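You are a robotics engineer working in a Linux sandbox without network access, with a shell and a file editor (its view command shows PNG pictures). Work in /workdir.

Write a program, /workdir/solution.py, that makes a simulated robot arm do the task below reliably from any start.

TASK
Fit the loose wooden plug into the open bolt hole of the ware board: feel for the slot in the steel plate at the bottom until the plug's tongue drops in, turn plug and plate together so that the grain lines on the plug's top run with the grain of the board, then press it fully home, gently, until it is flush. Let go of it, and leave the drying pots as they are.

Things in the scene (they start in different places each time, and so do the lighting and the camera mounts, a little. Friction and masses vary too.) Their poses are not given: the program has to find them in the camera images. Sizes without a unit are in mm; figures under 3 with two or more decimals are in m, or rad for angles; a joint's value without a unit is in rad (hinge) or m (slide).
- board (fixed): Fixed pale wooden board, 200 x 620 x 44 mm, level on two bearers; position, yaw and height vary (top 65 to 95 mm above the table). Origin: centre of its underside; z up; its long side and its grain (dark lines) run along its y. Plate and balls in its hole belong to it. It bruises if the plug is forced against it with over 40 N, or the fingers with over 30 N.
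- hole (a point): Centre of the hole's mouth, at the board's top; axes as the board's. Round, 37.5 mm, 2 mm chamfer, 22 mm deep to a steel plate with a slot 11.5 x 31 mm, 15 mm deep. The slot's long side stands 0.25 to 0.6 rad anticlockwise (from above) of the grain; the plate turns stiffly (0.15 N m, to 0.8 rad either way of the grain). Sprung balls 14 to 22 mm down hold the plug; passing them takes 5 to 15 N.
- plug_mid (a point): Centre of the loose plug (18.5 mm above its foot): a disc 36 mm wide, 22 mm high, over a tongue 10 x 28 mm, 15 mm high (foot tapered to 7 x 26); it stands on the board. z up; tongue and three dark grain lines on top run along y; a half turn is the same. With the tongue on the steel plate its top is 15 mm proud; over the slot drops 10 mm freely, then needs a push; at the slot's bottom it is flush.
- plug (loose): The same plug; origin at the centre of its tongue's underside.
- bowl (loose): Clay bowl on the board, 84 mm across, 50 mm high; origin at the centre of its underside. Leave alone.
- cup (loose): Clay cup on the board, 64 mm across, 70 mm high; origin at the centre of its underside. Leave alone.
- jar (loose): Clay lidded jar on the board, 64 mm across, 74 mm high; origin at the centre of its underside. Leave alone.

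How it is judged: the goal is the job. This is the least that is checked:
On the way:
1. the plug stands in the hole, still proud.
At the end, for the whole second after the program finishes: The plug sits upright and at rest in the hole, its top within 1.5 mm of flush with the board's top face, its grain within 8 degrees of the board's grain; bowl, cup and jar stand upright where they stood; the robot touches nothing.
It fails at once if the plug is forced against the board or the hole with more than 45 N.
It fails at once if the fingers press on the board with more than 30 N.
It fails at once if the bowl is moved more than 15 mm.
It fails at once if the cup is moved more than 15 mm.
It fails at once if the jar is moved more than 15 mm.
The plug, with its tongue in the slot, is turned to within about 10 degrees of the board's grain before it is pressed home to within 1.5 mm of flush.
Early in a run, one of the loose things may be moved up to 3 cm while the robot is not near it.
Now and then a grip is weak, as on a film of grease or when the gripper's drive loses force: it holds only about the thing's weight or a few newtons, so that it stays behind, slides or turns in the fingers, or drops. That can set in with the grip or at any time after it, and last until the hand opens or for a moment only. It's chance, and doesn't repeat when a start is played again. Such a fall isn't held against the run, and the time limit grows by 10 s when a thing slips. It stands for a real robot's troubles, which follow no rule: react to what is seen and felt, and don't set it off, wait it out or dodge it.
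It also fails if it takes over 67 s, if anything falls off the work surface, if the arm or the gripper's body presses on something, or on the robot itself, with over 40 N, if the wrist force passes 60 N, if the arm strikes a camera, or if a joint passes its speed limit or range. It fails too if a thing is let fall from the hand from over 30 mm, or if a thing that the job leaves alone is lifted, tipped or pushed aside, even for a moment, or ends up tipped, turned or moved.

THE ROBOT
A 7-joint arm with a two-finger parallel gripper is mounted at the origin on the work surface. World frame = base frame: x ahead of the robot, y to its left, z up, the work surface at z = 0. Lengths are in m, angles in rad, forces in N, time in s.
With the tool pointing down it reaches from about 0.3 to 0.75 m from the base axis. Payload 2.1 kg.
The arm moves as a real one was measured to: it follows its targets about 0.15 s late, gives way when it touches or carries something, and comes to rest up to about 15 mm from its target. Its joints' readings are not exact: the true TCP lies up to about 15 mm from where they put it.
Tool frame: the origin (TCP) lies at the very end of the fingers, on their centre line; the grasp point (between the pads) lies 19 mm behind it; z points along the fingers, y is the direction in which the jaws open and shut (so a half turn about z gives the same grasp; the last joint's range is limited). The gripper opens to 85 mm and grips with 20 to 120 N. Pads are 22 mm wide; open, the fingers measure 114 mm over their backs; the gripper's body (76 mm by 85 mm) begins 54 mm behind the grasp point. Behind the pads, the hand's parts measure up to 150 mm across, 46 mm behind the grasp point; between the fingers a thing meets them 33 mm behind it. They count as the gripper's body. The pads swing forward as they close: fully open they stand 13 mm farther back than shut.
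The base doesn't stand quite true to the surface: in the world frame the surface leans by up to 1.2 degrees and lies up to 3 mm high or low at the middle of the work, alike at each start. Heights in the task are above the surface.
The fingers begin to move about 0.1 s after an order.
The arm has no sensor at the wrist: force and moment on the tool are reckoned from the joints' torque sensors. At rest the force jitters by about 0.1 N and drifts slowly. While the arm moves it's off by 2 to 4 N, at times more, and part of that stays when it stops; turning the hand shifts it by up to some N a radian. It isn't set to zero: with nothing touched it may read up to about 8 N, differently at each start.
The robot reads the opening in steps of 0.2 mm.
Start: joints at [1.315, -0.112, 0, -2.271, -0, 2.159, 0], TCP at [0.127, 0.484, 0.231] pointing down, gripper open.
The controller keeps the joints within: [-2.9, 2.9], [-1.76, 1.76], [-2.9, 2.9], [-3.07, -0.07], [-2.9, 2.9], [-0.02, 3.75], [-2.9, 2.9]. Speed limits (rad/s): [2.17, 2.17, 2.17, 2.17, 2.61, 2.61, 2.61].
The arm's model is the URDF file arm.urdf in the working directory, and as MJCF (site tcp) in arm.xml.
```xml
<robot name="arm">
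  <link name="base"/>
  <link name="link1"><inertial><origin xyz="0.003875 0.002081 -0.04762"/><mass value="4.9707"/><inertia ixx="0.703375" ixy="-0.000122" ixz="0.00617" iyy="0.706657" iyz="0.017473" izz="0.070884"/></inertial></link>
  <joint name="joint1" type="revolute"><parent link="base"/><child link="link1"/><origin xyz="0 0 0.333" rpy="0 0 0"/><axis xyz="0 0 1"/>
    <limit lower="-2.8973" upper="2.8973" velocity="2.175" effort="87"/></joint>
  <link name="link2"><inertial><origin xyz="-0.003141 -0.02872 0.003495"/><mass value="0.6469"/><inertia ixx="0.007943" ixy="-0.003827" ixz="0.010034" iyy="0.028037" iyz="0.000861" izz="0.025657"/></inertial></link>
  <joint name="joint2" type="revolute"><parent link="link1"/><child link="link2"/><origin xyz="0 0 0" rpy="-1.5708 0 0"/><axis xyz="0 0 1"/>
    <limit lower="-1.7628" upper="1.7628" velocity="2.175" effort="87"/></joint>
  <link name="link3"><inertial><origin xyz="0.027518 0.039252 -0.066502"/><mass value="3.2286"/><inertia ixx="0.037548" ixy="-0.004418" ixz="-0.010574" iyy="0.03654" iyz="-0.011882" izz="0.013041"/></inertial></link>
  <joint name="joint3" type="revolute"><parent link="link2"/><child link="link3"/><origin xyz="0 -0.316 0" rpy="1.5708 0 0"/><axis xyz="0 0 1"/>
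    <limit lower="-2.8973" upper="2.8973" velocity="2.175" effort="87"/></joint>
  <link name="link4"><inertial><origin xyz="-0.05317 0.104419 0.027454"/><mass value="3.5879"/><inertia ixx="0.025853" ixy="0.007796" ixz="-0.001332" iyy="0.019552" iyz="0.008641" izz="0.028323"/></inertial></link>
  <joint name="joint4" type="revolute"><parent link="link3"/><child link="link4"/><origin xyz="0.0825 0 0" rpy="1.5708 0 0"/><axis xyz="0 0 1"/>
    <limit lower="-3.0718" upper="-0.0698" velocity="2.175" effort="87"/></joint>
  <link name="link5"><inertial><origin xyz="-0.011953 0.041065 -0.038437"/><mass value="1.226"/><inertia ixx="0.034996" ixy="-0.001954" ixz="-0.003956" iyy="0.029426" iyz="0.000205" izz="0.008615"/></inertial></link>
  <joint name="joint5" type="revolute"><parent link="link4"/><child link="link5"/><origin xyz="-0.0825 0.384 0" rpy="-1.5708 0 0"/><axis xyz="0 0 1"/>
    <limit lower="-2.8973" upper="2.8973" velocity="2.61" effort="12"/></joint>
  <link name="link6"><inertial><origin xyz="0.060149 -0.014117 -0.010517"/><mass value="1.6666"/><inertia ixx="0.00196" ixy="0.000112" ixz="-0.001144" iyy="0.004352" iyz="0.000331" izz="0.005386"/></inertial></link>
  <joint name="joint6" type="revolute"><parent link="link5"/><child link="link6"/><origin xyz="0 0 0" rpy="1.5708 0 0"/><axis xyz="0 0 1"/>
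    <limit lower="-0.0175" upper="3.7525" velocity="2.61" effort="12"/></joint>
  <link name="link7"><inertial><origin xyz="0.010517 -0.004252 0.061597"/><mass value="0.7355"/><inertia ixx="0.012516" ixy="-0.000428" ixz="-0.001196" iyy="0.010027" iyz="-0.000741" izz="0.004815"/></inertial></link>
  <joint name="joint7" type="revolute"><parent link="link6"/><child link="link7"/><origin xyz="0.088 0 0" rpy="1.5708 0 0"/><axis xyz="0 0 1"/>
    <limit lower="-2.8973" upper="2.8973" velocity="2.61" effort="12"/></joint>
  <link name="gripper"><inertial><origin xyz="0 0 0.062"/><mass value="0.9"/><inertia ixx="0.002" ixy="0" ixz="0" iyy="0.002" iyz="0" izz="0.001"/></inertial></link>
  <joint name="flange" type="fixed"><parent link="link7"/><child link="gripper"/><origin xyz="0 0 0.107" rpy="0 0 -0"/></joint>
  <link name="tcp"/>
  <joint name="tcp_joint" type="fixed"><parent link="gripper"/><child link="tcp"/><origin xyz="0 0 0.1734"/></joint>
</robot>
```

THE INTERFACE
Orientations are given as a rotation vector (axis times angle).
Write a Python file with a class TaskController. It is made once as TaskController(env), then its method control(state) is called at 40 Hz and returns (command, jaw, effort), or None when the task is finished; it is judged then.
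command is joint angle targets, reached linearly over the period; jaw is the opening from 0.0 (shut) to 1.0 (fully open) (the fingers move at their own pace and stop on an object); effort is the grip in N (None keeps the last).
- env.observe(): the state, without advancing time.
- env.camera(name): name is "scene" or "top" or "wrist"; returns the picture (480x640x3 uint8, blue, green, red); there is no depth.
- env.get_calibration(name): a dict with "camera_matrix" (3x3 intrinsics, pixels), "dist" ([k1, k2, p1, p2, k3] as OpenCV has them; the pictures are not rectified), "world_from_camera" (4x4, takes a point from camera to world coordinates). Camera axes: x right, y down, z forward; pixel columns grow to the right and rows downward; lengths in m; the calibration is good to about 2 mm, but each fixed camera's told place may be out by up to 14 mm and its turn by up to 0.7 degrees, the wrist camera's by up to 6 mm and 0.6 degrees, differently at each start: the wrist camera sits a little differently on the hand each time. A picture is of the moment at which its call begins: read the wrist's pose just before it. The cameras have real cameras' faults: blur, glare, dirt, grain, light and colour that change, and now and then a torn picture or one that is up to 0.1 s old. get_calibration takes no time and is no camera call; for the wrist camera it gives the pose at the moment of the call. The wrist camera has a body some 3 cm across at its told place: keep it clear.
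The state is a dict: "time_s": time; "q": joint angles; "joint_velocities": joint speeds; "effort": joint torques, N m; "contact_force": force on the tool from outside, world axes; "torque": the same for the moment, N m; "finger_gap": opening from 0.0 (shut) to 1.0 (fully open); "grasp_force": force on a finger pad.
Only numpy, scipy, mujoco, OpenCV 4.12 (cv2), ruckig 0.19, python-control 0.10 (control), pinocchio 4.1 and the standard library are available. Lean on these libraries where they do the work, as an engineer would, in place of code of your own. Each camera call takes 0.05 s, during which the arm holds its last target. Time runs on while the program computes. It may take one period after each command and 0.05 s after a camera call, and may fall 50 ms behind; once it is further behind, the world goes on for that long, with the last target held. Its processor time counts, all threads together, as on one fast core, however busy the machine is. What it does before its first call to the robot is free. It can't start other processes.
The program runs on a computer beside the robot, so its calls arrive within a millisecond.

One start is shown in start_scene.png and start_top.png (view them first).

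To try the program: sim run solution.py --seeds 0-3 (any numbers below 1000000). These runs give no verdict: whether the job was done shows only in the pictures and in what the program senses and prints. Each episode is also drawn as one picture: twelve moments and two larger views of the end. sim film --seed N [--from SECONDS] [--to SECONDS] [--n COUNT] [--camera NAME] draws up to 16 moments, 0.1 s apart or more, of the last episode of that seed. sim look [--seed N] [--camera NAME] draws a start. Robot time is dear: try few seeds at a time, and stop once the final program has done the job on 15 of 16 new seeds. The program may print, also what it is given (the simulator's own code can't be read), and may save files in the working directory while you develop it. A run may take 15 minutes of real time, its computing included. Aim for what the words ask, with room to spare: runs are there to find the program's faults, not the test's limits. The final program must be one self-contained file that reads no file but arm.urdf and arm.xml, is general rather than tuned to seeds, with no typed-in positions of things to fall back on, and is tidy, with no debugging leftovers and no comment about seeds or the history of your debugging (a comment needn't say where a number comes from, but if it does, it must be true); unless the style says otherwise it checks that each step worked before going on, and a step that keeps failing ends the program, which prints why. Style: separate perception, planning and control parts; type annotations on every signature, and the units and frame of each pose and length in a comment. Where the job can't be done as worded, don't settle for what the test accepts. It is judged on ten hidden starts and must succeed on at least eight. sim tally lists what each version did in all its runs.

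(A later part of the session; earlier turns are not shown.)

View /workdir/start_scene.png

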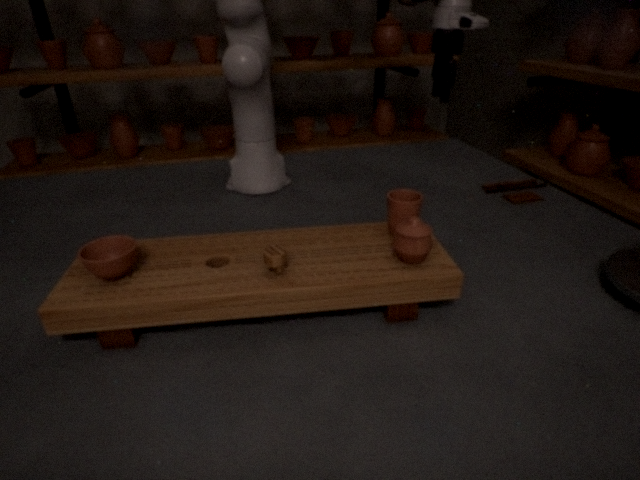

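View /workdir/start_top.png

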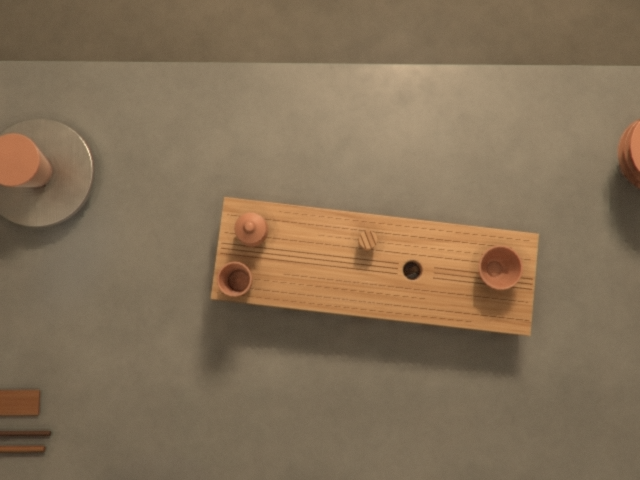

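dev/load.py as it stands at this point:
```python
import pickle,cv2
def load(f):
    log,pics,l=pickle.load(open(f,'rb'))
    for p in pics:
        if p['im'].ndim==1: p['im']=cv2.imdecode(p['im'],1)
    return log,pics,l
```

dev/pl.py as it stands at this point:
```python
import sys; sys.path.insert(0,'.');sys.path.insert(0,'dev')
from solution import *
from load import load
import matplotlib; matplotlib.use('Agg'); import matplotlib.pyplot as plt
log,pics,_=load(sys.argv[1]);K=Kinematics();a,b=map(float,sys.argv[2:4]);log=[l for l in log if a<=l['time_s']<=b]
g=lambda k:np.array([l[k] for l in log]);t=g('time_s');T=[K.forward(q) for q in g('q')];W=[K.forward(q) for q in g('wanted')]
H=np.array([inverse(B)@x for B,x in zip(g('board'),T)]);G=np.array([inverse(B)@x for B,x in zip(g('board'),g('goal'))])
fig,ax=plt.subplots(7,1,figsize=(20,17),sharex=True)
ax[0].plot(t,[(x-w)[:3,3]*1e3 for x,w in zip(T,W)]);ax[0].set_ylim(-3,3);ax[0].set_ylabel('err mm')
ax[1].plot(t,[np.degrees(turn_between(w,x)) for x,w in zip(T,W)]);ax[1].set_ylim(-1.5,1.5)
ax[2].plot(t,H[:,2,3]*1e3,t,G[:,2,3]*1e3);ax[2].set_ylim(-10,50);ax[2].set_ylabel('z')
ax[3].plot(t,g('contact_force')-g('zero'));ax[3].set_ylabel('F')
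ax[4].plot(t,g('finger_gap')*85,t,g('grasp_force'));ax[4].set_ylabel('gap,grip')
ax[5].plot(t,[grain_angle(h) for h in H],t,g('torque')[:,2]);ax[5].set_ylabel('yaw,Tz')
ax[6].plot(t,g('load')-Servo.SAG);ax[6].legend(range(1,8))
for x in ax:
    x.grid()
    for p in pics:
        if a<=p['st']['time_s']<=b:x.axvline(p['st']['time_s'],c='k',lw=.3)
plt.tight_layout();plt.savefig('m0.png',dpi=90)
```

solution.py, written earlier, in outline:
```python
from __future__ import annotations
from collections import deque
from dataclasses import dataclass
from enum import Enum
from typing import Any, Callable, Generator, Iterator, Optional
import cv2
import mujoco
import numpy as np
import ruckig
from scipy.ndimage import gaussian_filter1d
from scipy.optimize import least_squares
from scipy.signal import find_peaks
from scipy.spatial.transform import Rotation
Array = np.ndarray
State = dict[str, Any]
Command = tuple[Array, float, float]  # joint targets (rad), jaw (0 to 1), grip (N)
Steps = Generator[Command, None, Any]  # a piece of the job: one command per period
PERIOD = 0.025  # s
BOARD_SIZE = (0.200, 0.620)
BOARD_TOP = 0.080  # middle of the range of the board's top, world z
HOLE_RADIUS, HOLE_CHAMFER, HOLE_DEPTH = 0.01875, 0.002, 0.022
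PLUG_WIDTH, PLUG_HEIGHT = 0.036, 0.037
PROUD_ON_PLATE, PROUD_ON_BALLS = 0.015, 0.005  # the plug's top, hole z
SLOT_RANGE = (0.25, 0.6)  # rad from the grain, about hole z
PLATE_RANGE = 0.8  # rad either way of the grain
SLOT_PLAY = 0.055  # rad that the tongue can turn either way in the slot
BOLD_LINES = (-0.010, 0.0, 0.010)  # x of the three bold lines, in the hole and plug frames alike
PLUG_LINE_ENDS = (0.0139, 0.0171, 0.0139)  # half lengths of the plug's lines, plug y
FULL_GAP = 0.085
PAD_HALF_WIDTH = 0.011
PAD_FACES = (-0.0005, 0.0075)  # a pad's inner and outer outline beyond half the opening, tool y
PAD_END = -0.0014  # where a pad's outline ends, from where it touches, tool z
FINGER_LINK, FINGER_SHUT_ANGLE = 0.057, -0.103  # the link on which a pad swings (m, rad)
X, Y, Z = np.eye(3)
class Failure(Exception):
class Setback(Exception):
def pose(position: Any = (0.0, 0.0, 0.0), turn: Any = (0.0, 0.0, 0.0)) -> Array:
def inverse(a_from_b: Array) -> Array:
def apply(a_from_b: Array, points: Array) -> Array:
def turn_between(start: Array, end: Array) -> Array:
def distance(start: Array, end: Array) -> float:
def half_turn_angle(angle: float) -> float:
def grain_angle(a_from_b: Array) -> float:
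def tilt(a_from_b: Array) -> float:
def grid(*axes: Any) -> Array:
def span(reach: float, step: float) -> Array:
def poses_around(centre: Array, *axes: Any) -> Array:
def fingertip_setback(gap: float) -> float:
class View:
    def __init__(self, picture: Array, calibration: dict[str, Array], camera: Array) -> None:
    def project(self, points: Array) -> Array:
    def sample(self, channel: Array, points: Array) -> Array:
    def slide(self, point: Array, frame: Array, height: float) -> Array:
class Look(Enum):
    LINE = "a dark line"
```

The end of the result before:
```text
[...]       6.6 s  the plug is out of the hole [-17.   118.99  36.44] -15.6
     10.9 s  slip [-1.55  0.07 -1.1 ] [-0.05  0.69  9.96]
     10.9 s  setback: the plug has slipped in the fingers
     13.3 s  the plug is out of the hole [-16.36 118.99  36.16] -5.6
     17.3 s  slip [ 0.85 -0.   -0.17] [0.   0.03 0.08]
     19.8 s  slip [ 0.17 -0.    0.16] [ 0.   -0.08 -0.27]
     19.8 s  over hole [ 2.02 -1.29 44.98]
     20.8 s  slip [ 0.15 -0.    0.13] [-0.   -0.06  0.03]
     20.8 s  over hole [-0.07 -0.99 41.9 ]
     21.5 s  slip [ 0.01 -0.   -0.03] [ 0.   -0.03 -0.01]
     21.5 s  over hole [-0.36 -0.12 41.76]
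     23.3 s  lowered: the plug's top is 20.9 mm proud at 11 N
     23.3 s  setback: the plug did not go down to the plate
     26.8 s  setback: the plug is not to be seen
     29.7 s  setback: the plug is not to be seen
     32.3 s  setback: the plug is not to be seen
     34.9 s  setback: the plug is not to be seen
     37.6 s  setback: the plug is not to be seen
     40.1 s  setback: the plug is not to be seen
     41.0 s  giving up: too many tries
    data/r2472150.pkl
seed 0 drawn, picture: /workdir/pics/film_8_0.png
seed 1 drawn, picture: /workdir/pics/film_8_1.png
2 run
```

```bash
cd /workdir; cat > dev/sheet.py <<'E'
import sys;sys.path.insert(0,'.');sys.path.insert(0,'dev')
from load import *
import numpy as np
Z=[]
for a in sys.argv[1:]:
    f,ts=a.split(':');log,pics,_=load(f);T=np.array([p['st']['time_s'] for p in pics])
    for t in ts.split(','):
        i=abs(T-float(t)).argmin();im=cv2.resize(pics[i]['im'][160:480,190:510],(480,480),interpolation=cv2.INTER_CUBIC);cv2.putText(im,f'{i} {T[i]:.1f}',(5,25),0,.8,(0,255,0),2);Z.append(im)
while len(Z)%4:Z.append(Z[0]*0)
cv2.imwrite('m.png',np.vstack([np.hstack(Z[k:k+4]) for k in range(0,len(Z),4)]))
E
python dev/sheet.py data/r2471390.pkl:12.5,15.4,19,30.6 data/r2472150.pkl:9.5,10.9,21.5,26.8; python dev/pl.py data/r2472150.pkl 8 26; sim film --seed 1 --from 21.6 --to 24.6 --n 16 --camera wrist
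```

View /workdir/m.png

View /workdir/m0.png

```text
picture: /workdir/pics/part_1_1.png
```

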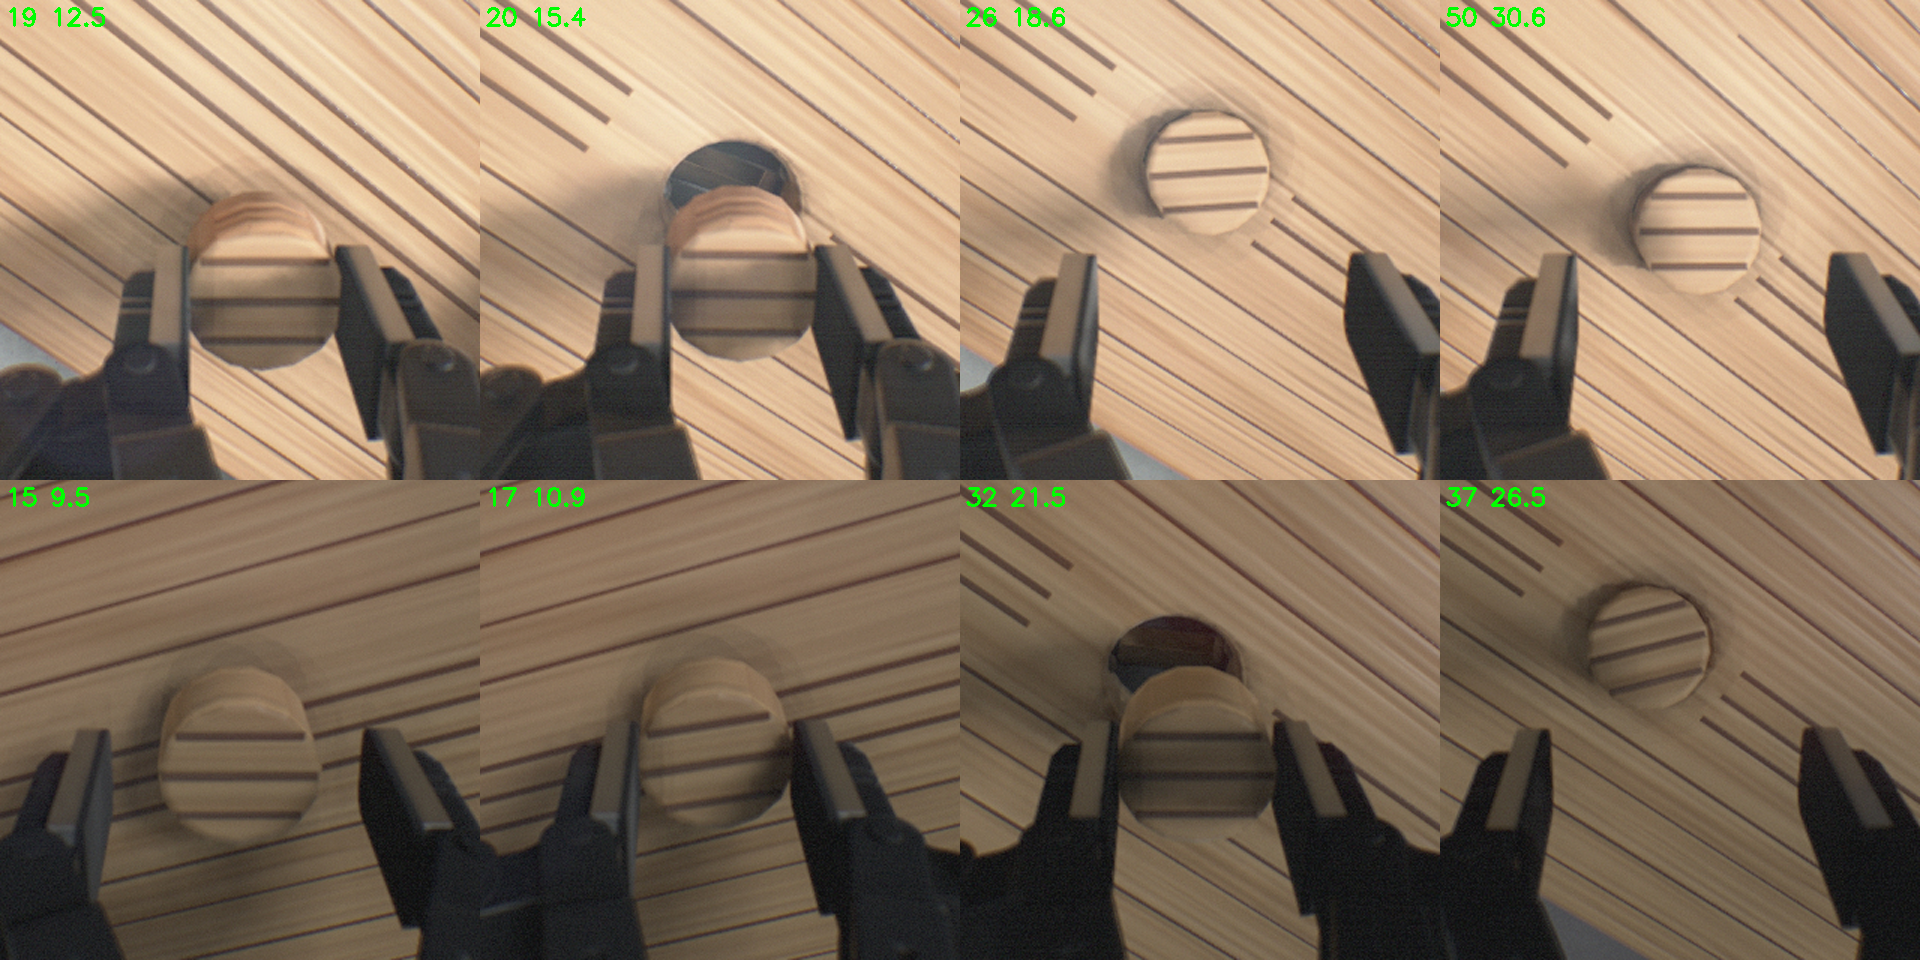

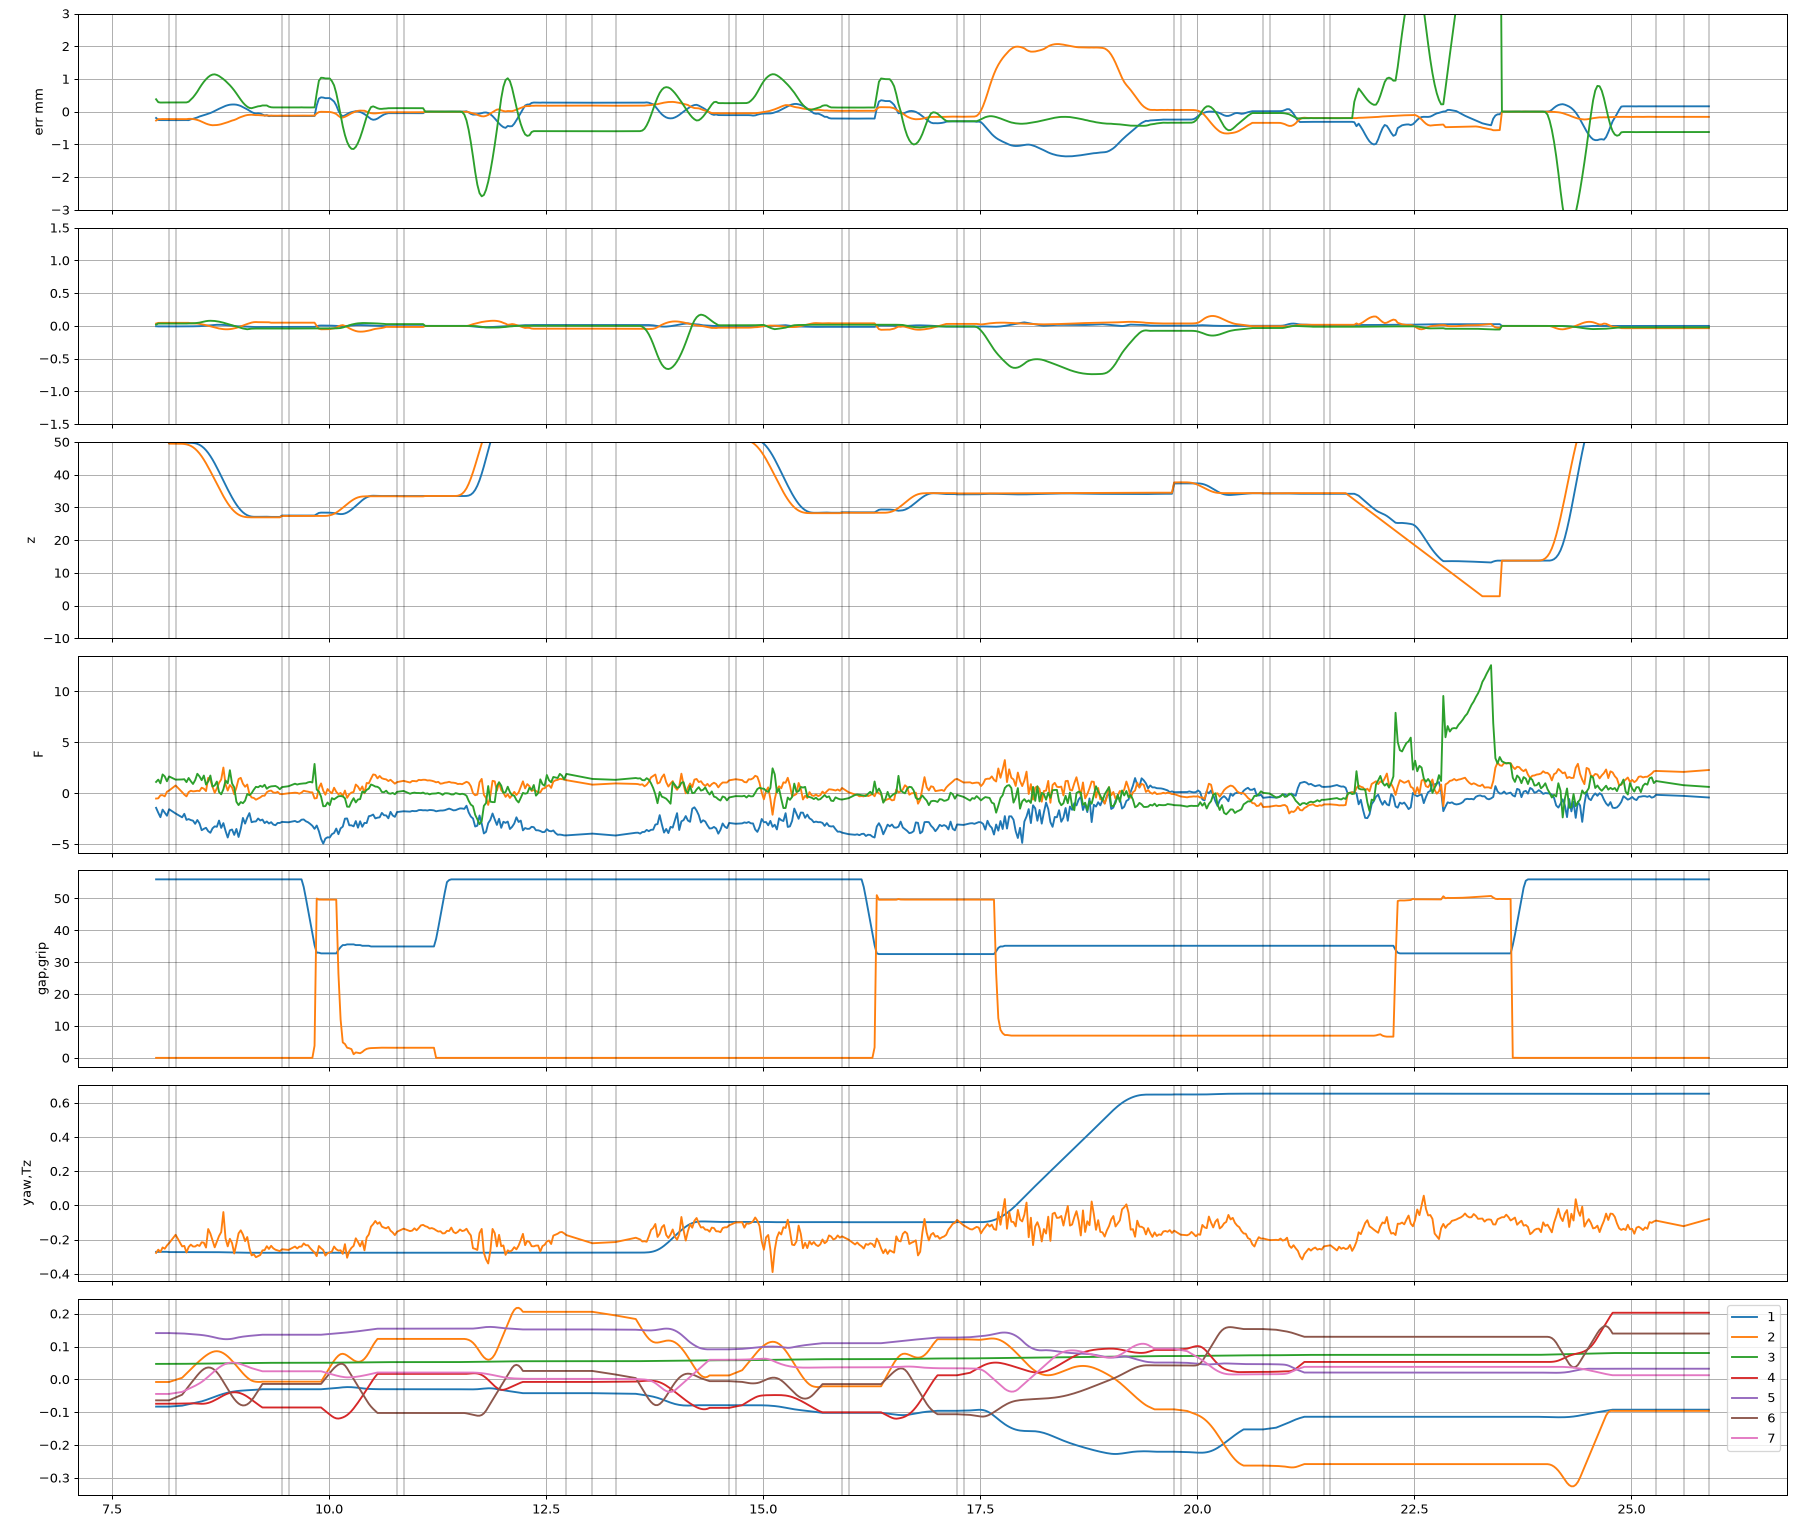

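```bash
cd /workdir; cat > dev/trk.py <<'E'
import sys,pickle,time; sys.path.insert(0,'.');sys.path.insert(0,'dev')
import solution as S
from solution import *
from load import load
np.set_printoptions(precision=2,suppress=True,linewidth=170)
K=Kinematics();orig=S.fit_pose;Z_=[]
log,pics,learnt=load(sys.argv[1]);show=eval(sys.argv[2])
def sh(T): return f'{T[:3,3]*1e3} {np.degrees(Rotation.from_matrix(T[:3,:3]).as_euler("xyz"))}'
def fp(view,marks,start,*a):
    f=orig(view,marks,start,*a);print(i,round(p['st']['time_s'],1),np.array(f.support),sh(f.pose))
    if i in show:
      big=p['im'].copy()
      for g in marks:
        for q in view.project(apply(f.pose,g.points)):
            if abs(q).max()<1e4: cv2.circle(big,tuple(q.round().astype(int)),1,(0,255,0),-1)
      for q in view.project(apply(f.pose,ring(np.arange(40)*.157)*.02075)): cv2.circle(big,tuple(q.round().astype(int)),1,(255,0,0),-1)
      Z_.append(big)
    return f
S.fit_pose=fp
B=BoardTracker(pics[8]['board'])
for i in range(8,min(len(pics),int(sys.argv[3]))):
    p=pics[i];tool=K.forward(p['st']['q']);v=View(p['im'],p['cal'],tool@p['X'])
    try:
        if i<10: B.acquire(v);B.learn_grain(v);print([m.points[0,1]*1e3 for m in B.learnt],np.unique(B.learnt[0].points[:,0])*1e3)
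        else: B.update(v,False)
    except Setback as e: print(i,e)
while len(Z_)%3:Z_.append(Z_[0]*0)
cv2.imwrite('m.png',np.vstack([np.hstack(Z_[k:k+3]) for k in range(0,len(Z_),3)]))
E
python dev/trk.py data/r2471390.pkl 9,12,14,18,20,22 24; python dev/trk.py data/r2472150.pkl 9,12,14,28,32,35 36
```

View /workdir/m.png

```text
8 6.0 [0.91 0.63 0.61 0.59] [ 557.66 -109.57   73.4 ] [ -0.5   -0.91 -21.77]
[np.float64(-200.0), np.float64(-40.9683259690452), np.float64(28.150627367811587)] [-85.6 -70.8 -63.  -52.  -36.   31.   47.   66.2  84.2]
9 6.3 [0.93 0.63 0.61 0.6 ] [ 557.66 -109.57   73.39] [ -0.5   -0.91 -21.77]
[np.float64(-200.0), np.float64(-40.974523126790395), np.float64(28.147500309173484)] [-85.6 -70.8 -63.  -52.  -36.   31.   47.   66.2  84.2]
10 6.6 [0.63 0.61 0.58 0.72 1.   1.  ] [ 557.64 -109.56   73.42] [ -0.46  -0.85 -21.76]
11 6.9 [0.63 0.61 0.6  0.72 1.   1.  ] [ 557.64 -109.55   73.43] [ -0.46  -0.83 -21.76]
12 8.8 [0.47 0.16 0.36 0.35 0.   1.  ] [ 559.07 -108.75   72.2 ] [ -0.09  -1.51 -21.79]
13 8.9 [0.47 0.16 0.37 0.35 0.   1.  ] [ 559.09 -108.83   71.93] [  0.01  -1.6  -21.76]
14 10.1 [0.46 0.08 0.24 0.31 0.   1.  ] [ 558.59 -108.41   71.62] [  0.02  -1.56 -21.71]
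15 10.2 [0.46 0.08 0.25 0.31 0.   1.  ] [ 558.6  -108.41   71.63] [  0.03  -1.55 -21.71]
16 11.1 [0.46 0.07 0.27 0.33 0.   1.  ] [ 558.49 -108.51   71.52] [  0.02  -1.54 -21.72]
17 11.2 [0.46 0.07 0.27 0.33 0.   1.  ] [ 558.49 -108.5    71.52] [  0.02  -1.53 -21.71]
18 12.4 [0.5  0.08 0.27 0.32 0.   1.  ] [ 558.61 -108.61   71.62] [ -0.04  -1.54 -21.73]
19 12.5 [0.5  0.08 0.27 0.32 0.   1.  ] [ 558.6  -108.59   71.65] [ -0.05  -1.54 -21.73]
20 15.4 [0.32 0.22 0.18 0.42 1.   0.33] [ 556.12 -109.45   71.27] [ -0.27  -1.28 -21.68]
21 15.4 [0.32 0.22 0.18 0.42 1.   0.33] [ 556.11 -109.46   71.29] [ -0.29  -1.25 -21.69]
22 17.4 [0.35 0.28 0.33 0.54 1.   1.  ] [ 556.59 -110.18   71.45] [ -0.32  -1.27 -21.72]
23 17.7 [0.36 0.28 0.33 0.54 1.   1.  ] [ 556.6  -110.19   71.47] [ -0.32  -1.28 -21.72]
8 5.8 [0.85 0.55 0.61 0.6 ] [600.83   0.27  77.51] [-0.75 -0.97 21.02]
[np.float64(-200.0), np.float64(-40.797846064464586), np.float64(28.312734035644098)] [-85.6 -70.6 -51.8 -36.   31.   47.   66.   84. ]
9 6.0 [0.83 0.55 0.61 0.59] [600.84   0.28  77.51] [-0.76 -0.99 21.02]
[np.float64(-200.0), np.float64(-40.79465984183189), np.float64(28.316021332090408)] [-85.6 -70.6 -51.8 -36.   31.   47.   66.   84. ]
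10 6.4 [0.55 0.61 0.59 0.73 1.   1.  ] [600.85   0.26  77.42] [-0.77 -1.   21.01]
11 6.6 [0.55 0.61 0.56 0.74 1.   1.  ] [600.85   0.26  77.44] [-0.77 -0.99 21.01]
12 8.2 [0.41 0.51 0.07 0.46 1.   1.  ] [600.43   3.6   78.57] [-0.61 -0.98 21.1 ]
13 8.2 [0.41 0.51 0.06 0.45 1.   1.  ] [600.42   3.61  78.58] [-0.61 -0.98 21.1 ]
14 9.5 [0.3  0.43 0.   0.35 0.67 1.  ] [600.05   4.09  78.16] [-0.61 -1.03 21.12]
15 9.5 [0.31 0.43 0.01 0.37 0.67 1.  ] [600.07   4.07  78.14] [-0.6  -1.06 21.12]
16 10.8 [0.33 0.44 0.01 0.38 1.   1.  ] [600.27   3.95  78.17] [-0.6  -1.09 21.11]
17 10.9 [0.34 0.44 0.02 0.37 1.   1.  ] [600.28   3.94  78.16] [-0.6  -1.08 21.11]
18 12.7 [0.43 0.52 0.15 0.49 1.   1.  ] [600.84   3.43  78.53] [-0.63 -1.12 21.07]
19 13.0 [0.43 0.52 0.15 0.49 1.   1.  ] [600.85   3.43  78.53] [-0.64 -1.11 21.07]
20 13.3 [0.43 0.52 0.14 0.49 1.   1.  ] [600.88   3.42  78.53] [-0.62 -1.14 21.07]
21 14.6 [0.39 0.53 0.04 0.49 0.67 1.  ] [600.54   3.42  78.58] [-0.58 -1.02 21.08]
22 14.7 [0.39 0.53 0.06 0.48 0.67 1.  ] [600.54   3.43  78.64] [-0.58 -1.   21.08]
23 15.9 [0.33 0.46 0.   0.39 0.   1.  ] [599.92   3.92  78.42] [-0.56 -0.92 21.11]
24 16.0 [0.32 0.46 0.   0.39 0.   1.  ] [599.91   3.93  78.45] [-0.57 -0.93 21.11]
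25 17.2 [0.36 0.47 0.   0.4  0.   1.  ] [600.04   3.87  78.55] [-0.58 -0.89 21.1 ]
26 17.3 [0.36 0.47 0.   0.39 0.   1.  ] [600.08   3.85  78.52] [-0.57 -0.9  21.11]
27 19.7 [0.41 0.23 0.15 0.43 0.   0.33] [597.78   4.67  75.34] [-0.67 -1.07 21.06]
28 19.8 [0.4  0.24 0.16 0.45 0.   0.33] [597.83   4.51  75.3 ] [-0.68 -1.12 21.08]
29 20.8 [0.35 0.24 0.15 0.43 0.   0.33] [597.69   4.84  75.35] [-0.68 -1.12 21.08]
30 20.8 [0.37 0.24 0.14 0.43 0.   0.33] [597.6    5.06  75.34] [-0.68 -1.12 21.08]
31 21.5 [0.38 0.25 0.15 0.43 0.   0.33] [597.57   5.18  75.35] [-0.69 -1.14 21.08]
32 21.5 [0.37 0.25 0.16 0.43 0.   0.33] [597.58   5.17  75.36] [-0.69 -1.12 21.08]
33 25.3 [0.44 0.3  0.32 0.56 0.   0.  ] [597.86   5.38  75.56] [-0.69 -1.09 21.04]
34 25.6 [0.47 0.3  0.32 0.57 0.   0.  ] [597.82   5.47  75.54] [-0.7  -1.1  21.04]
35 25.9 [0.45 0.3  0.32 0.55 0.   0.  ] [597.79   5.56  75.55] [-0.7  -1.09 21.04]
```

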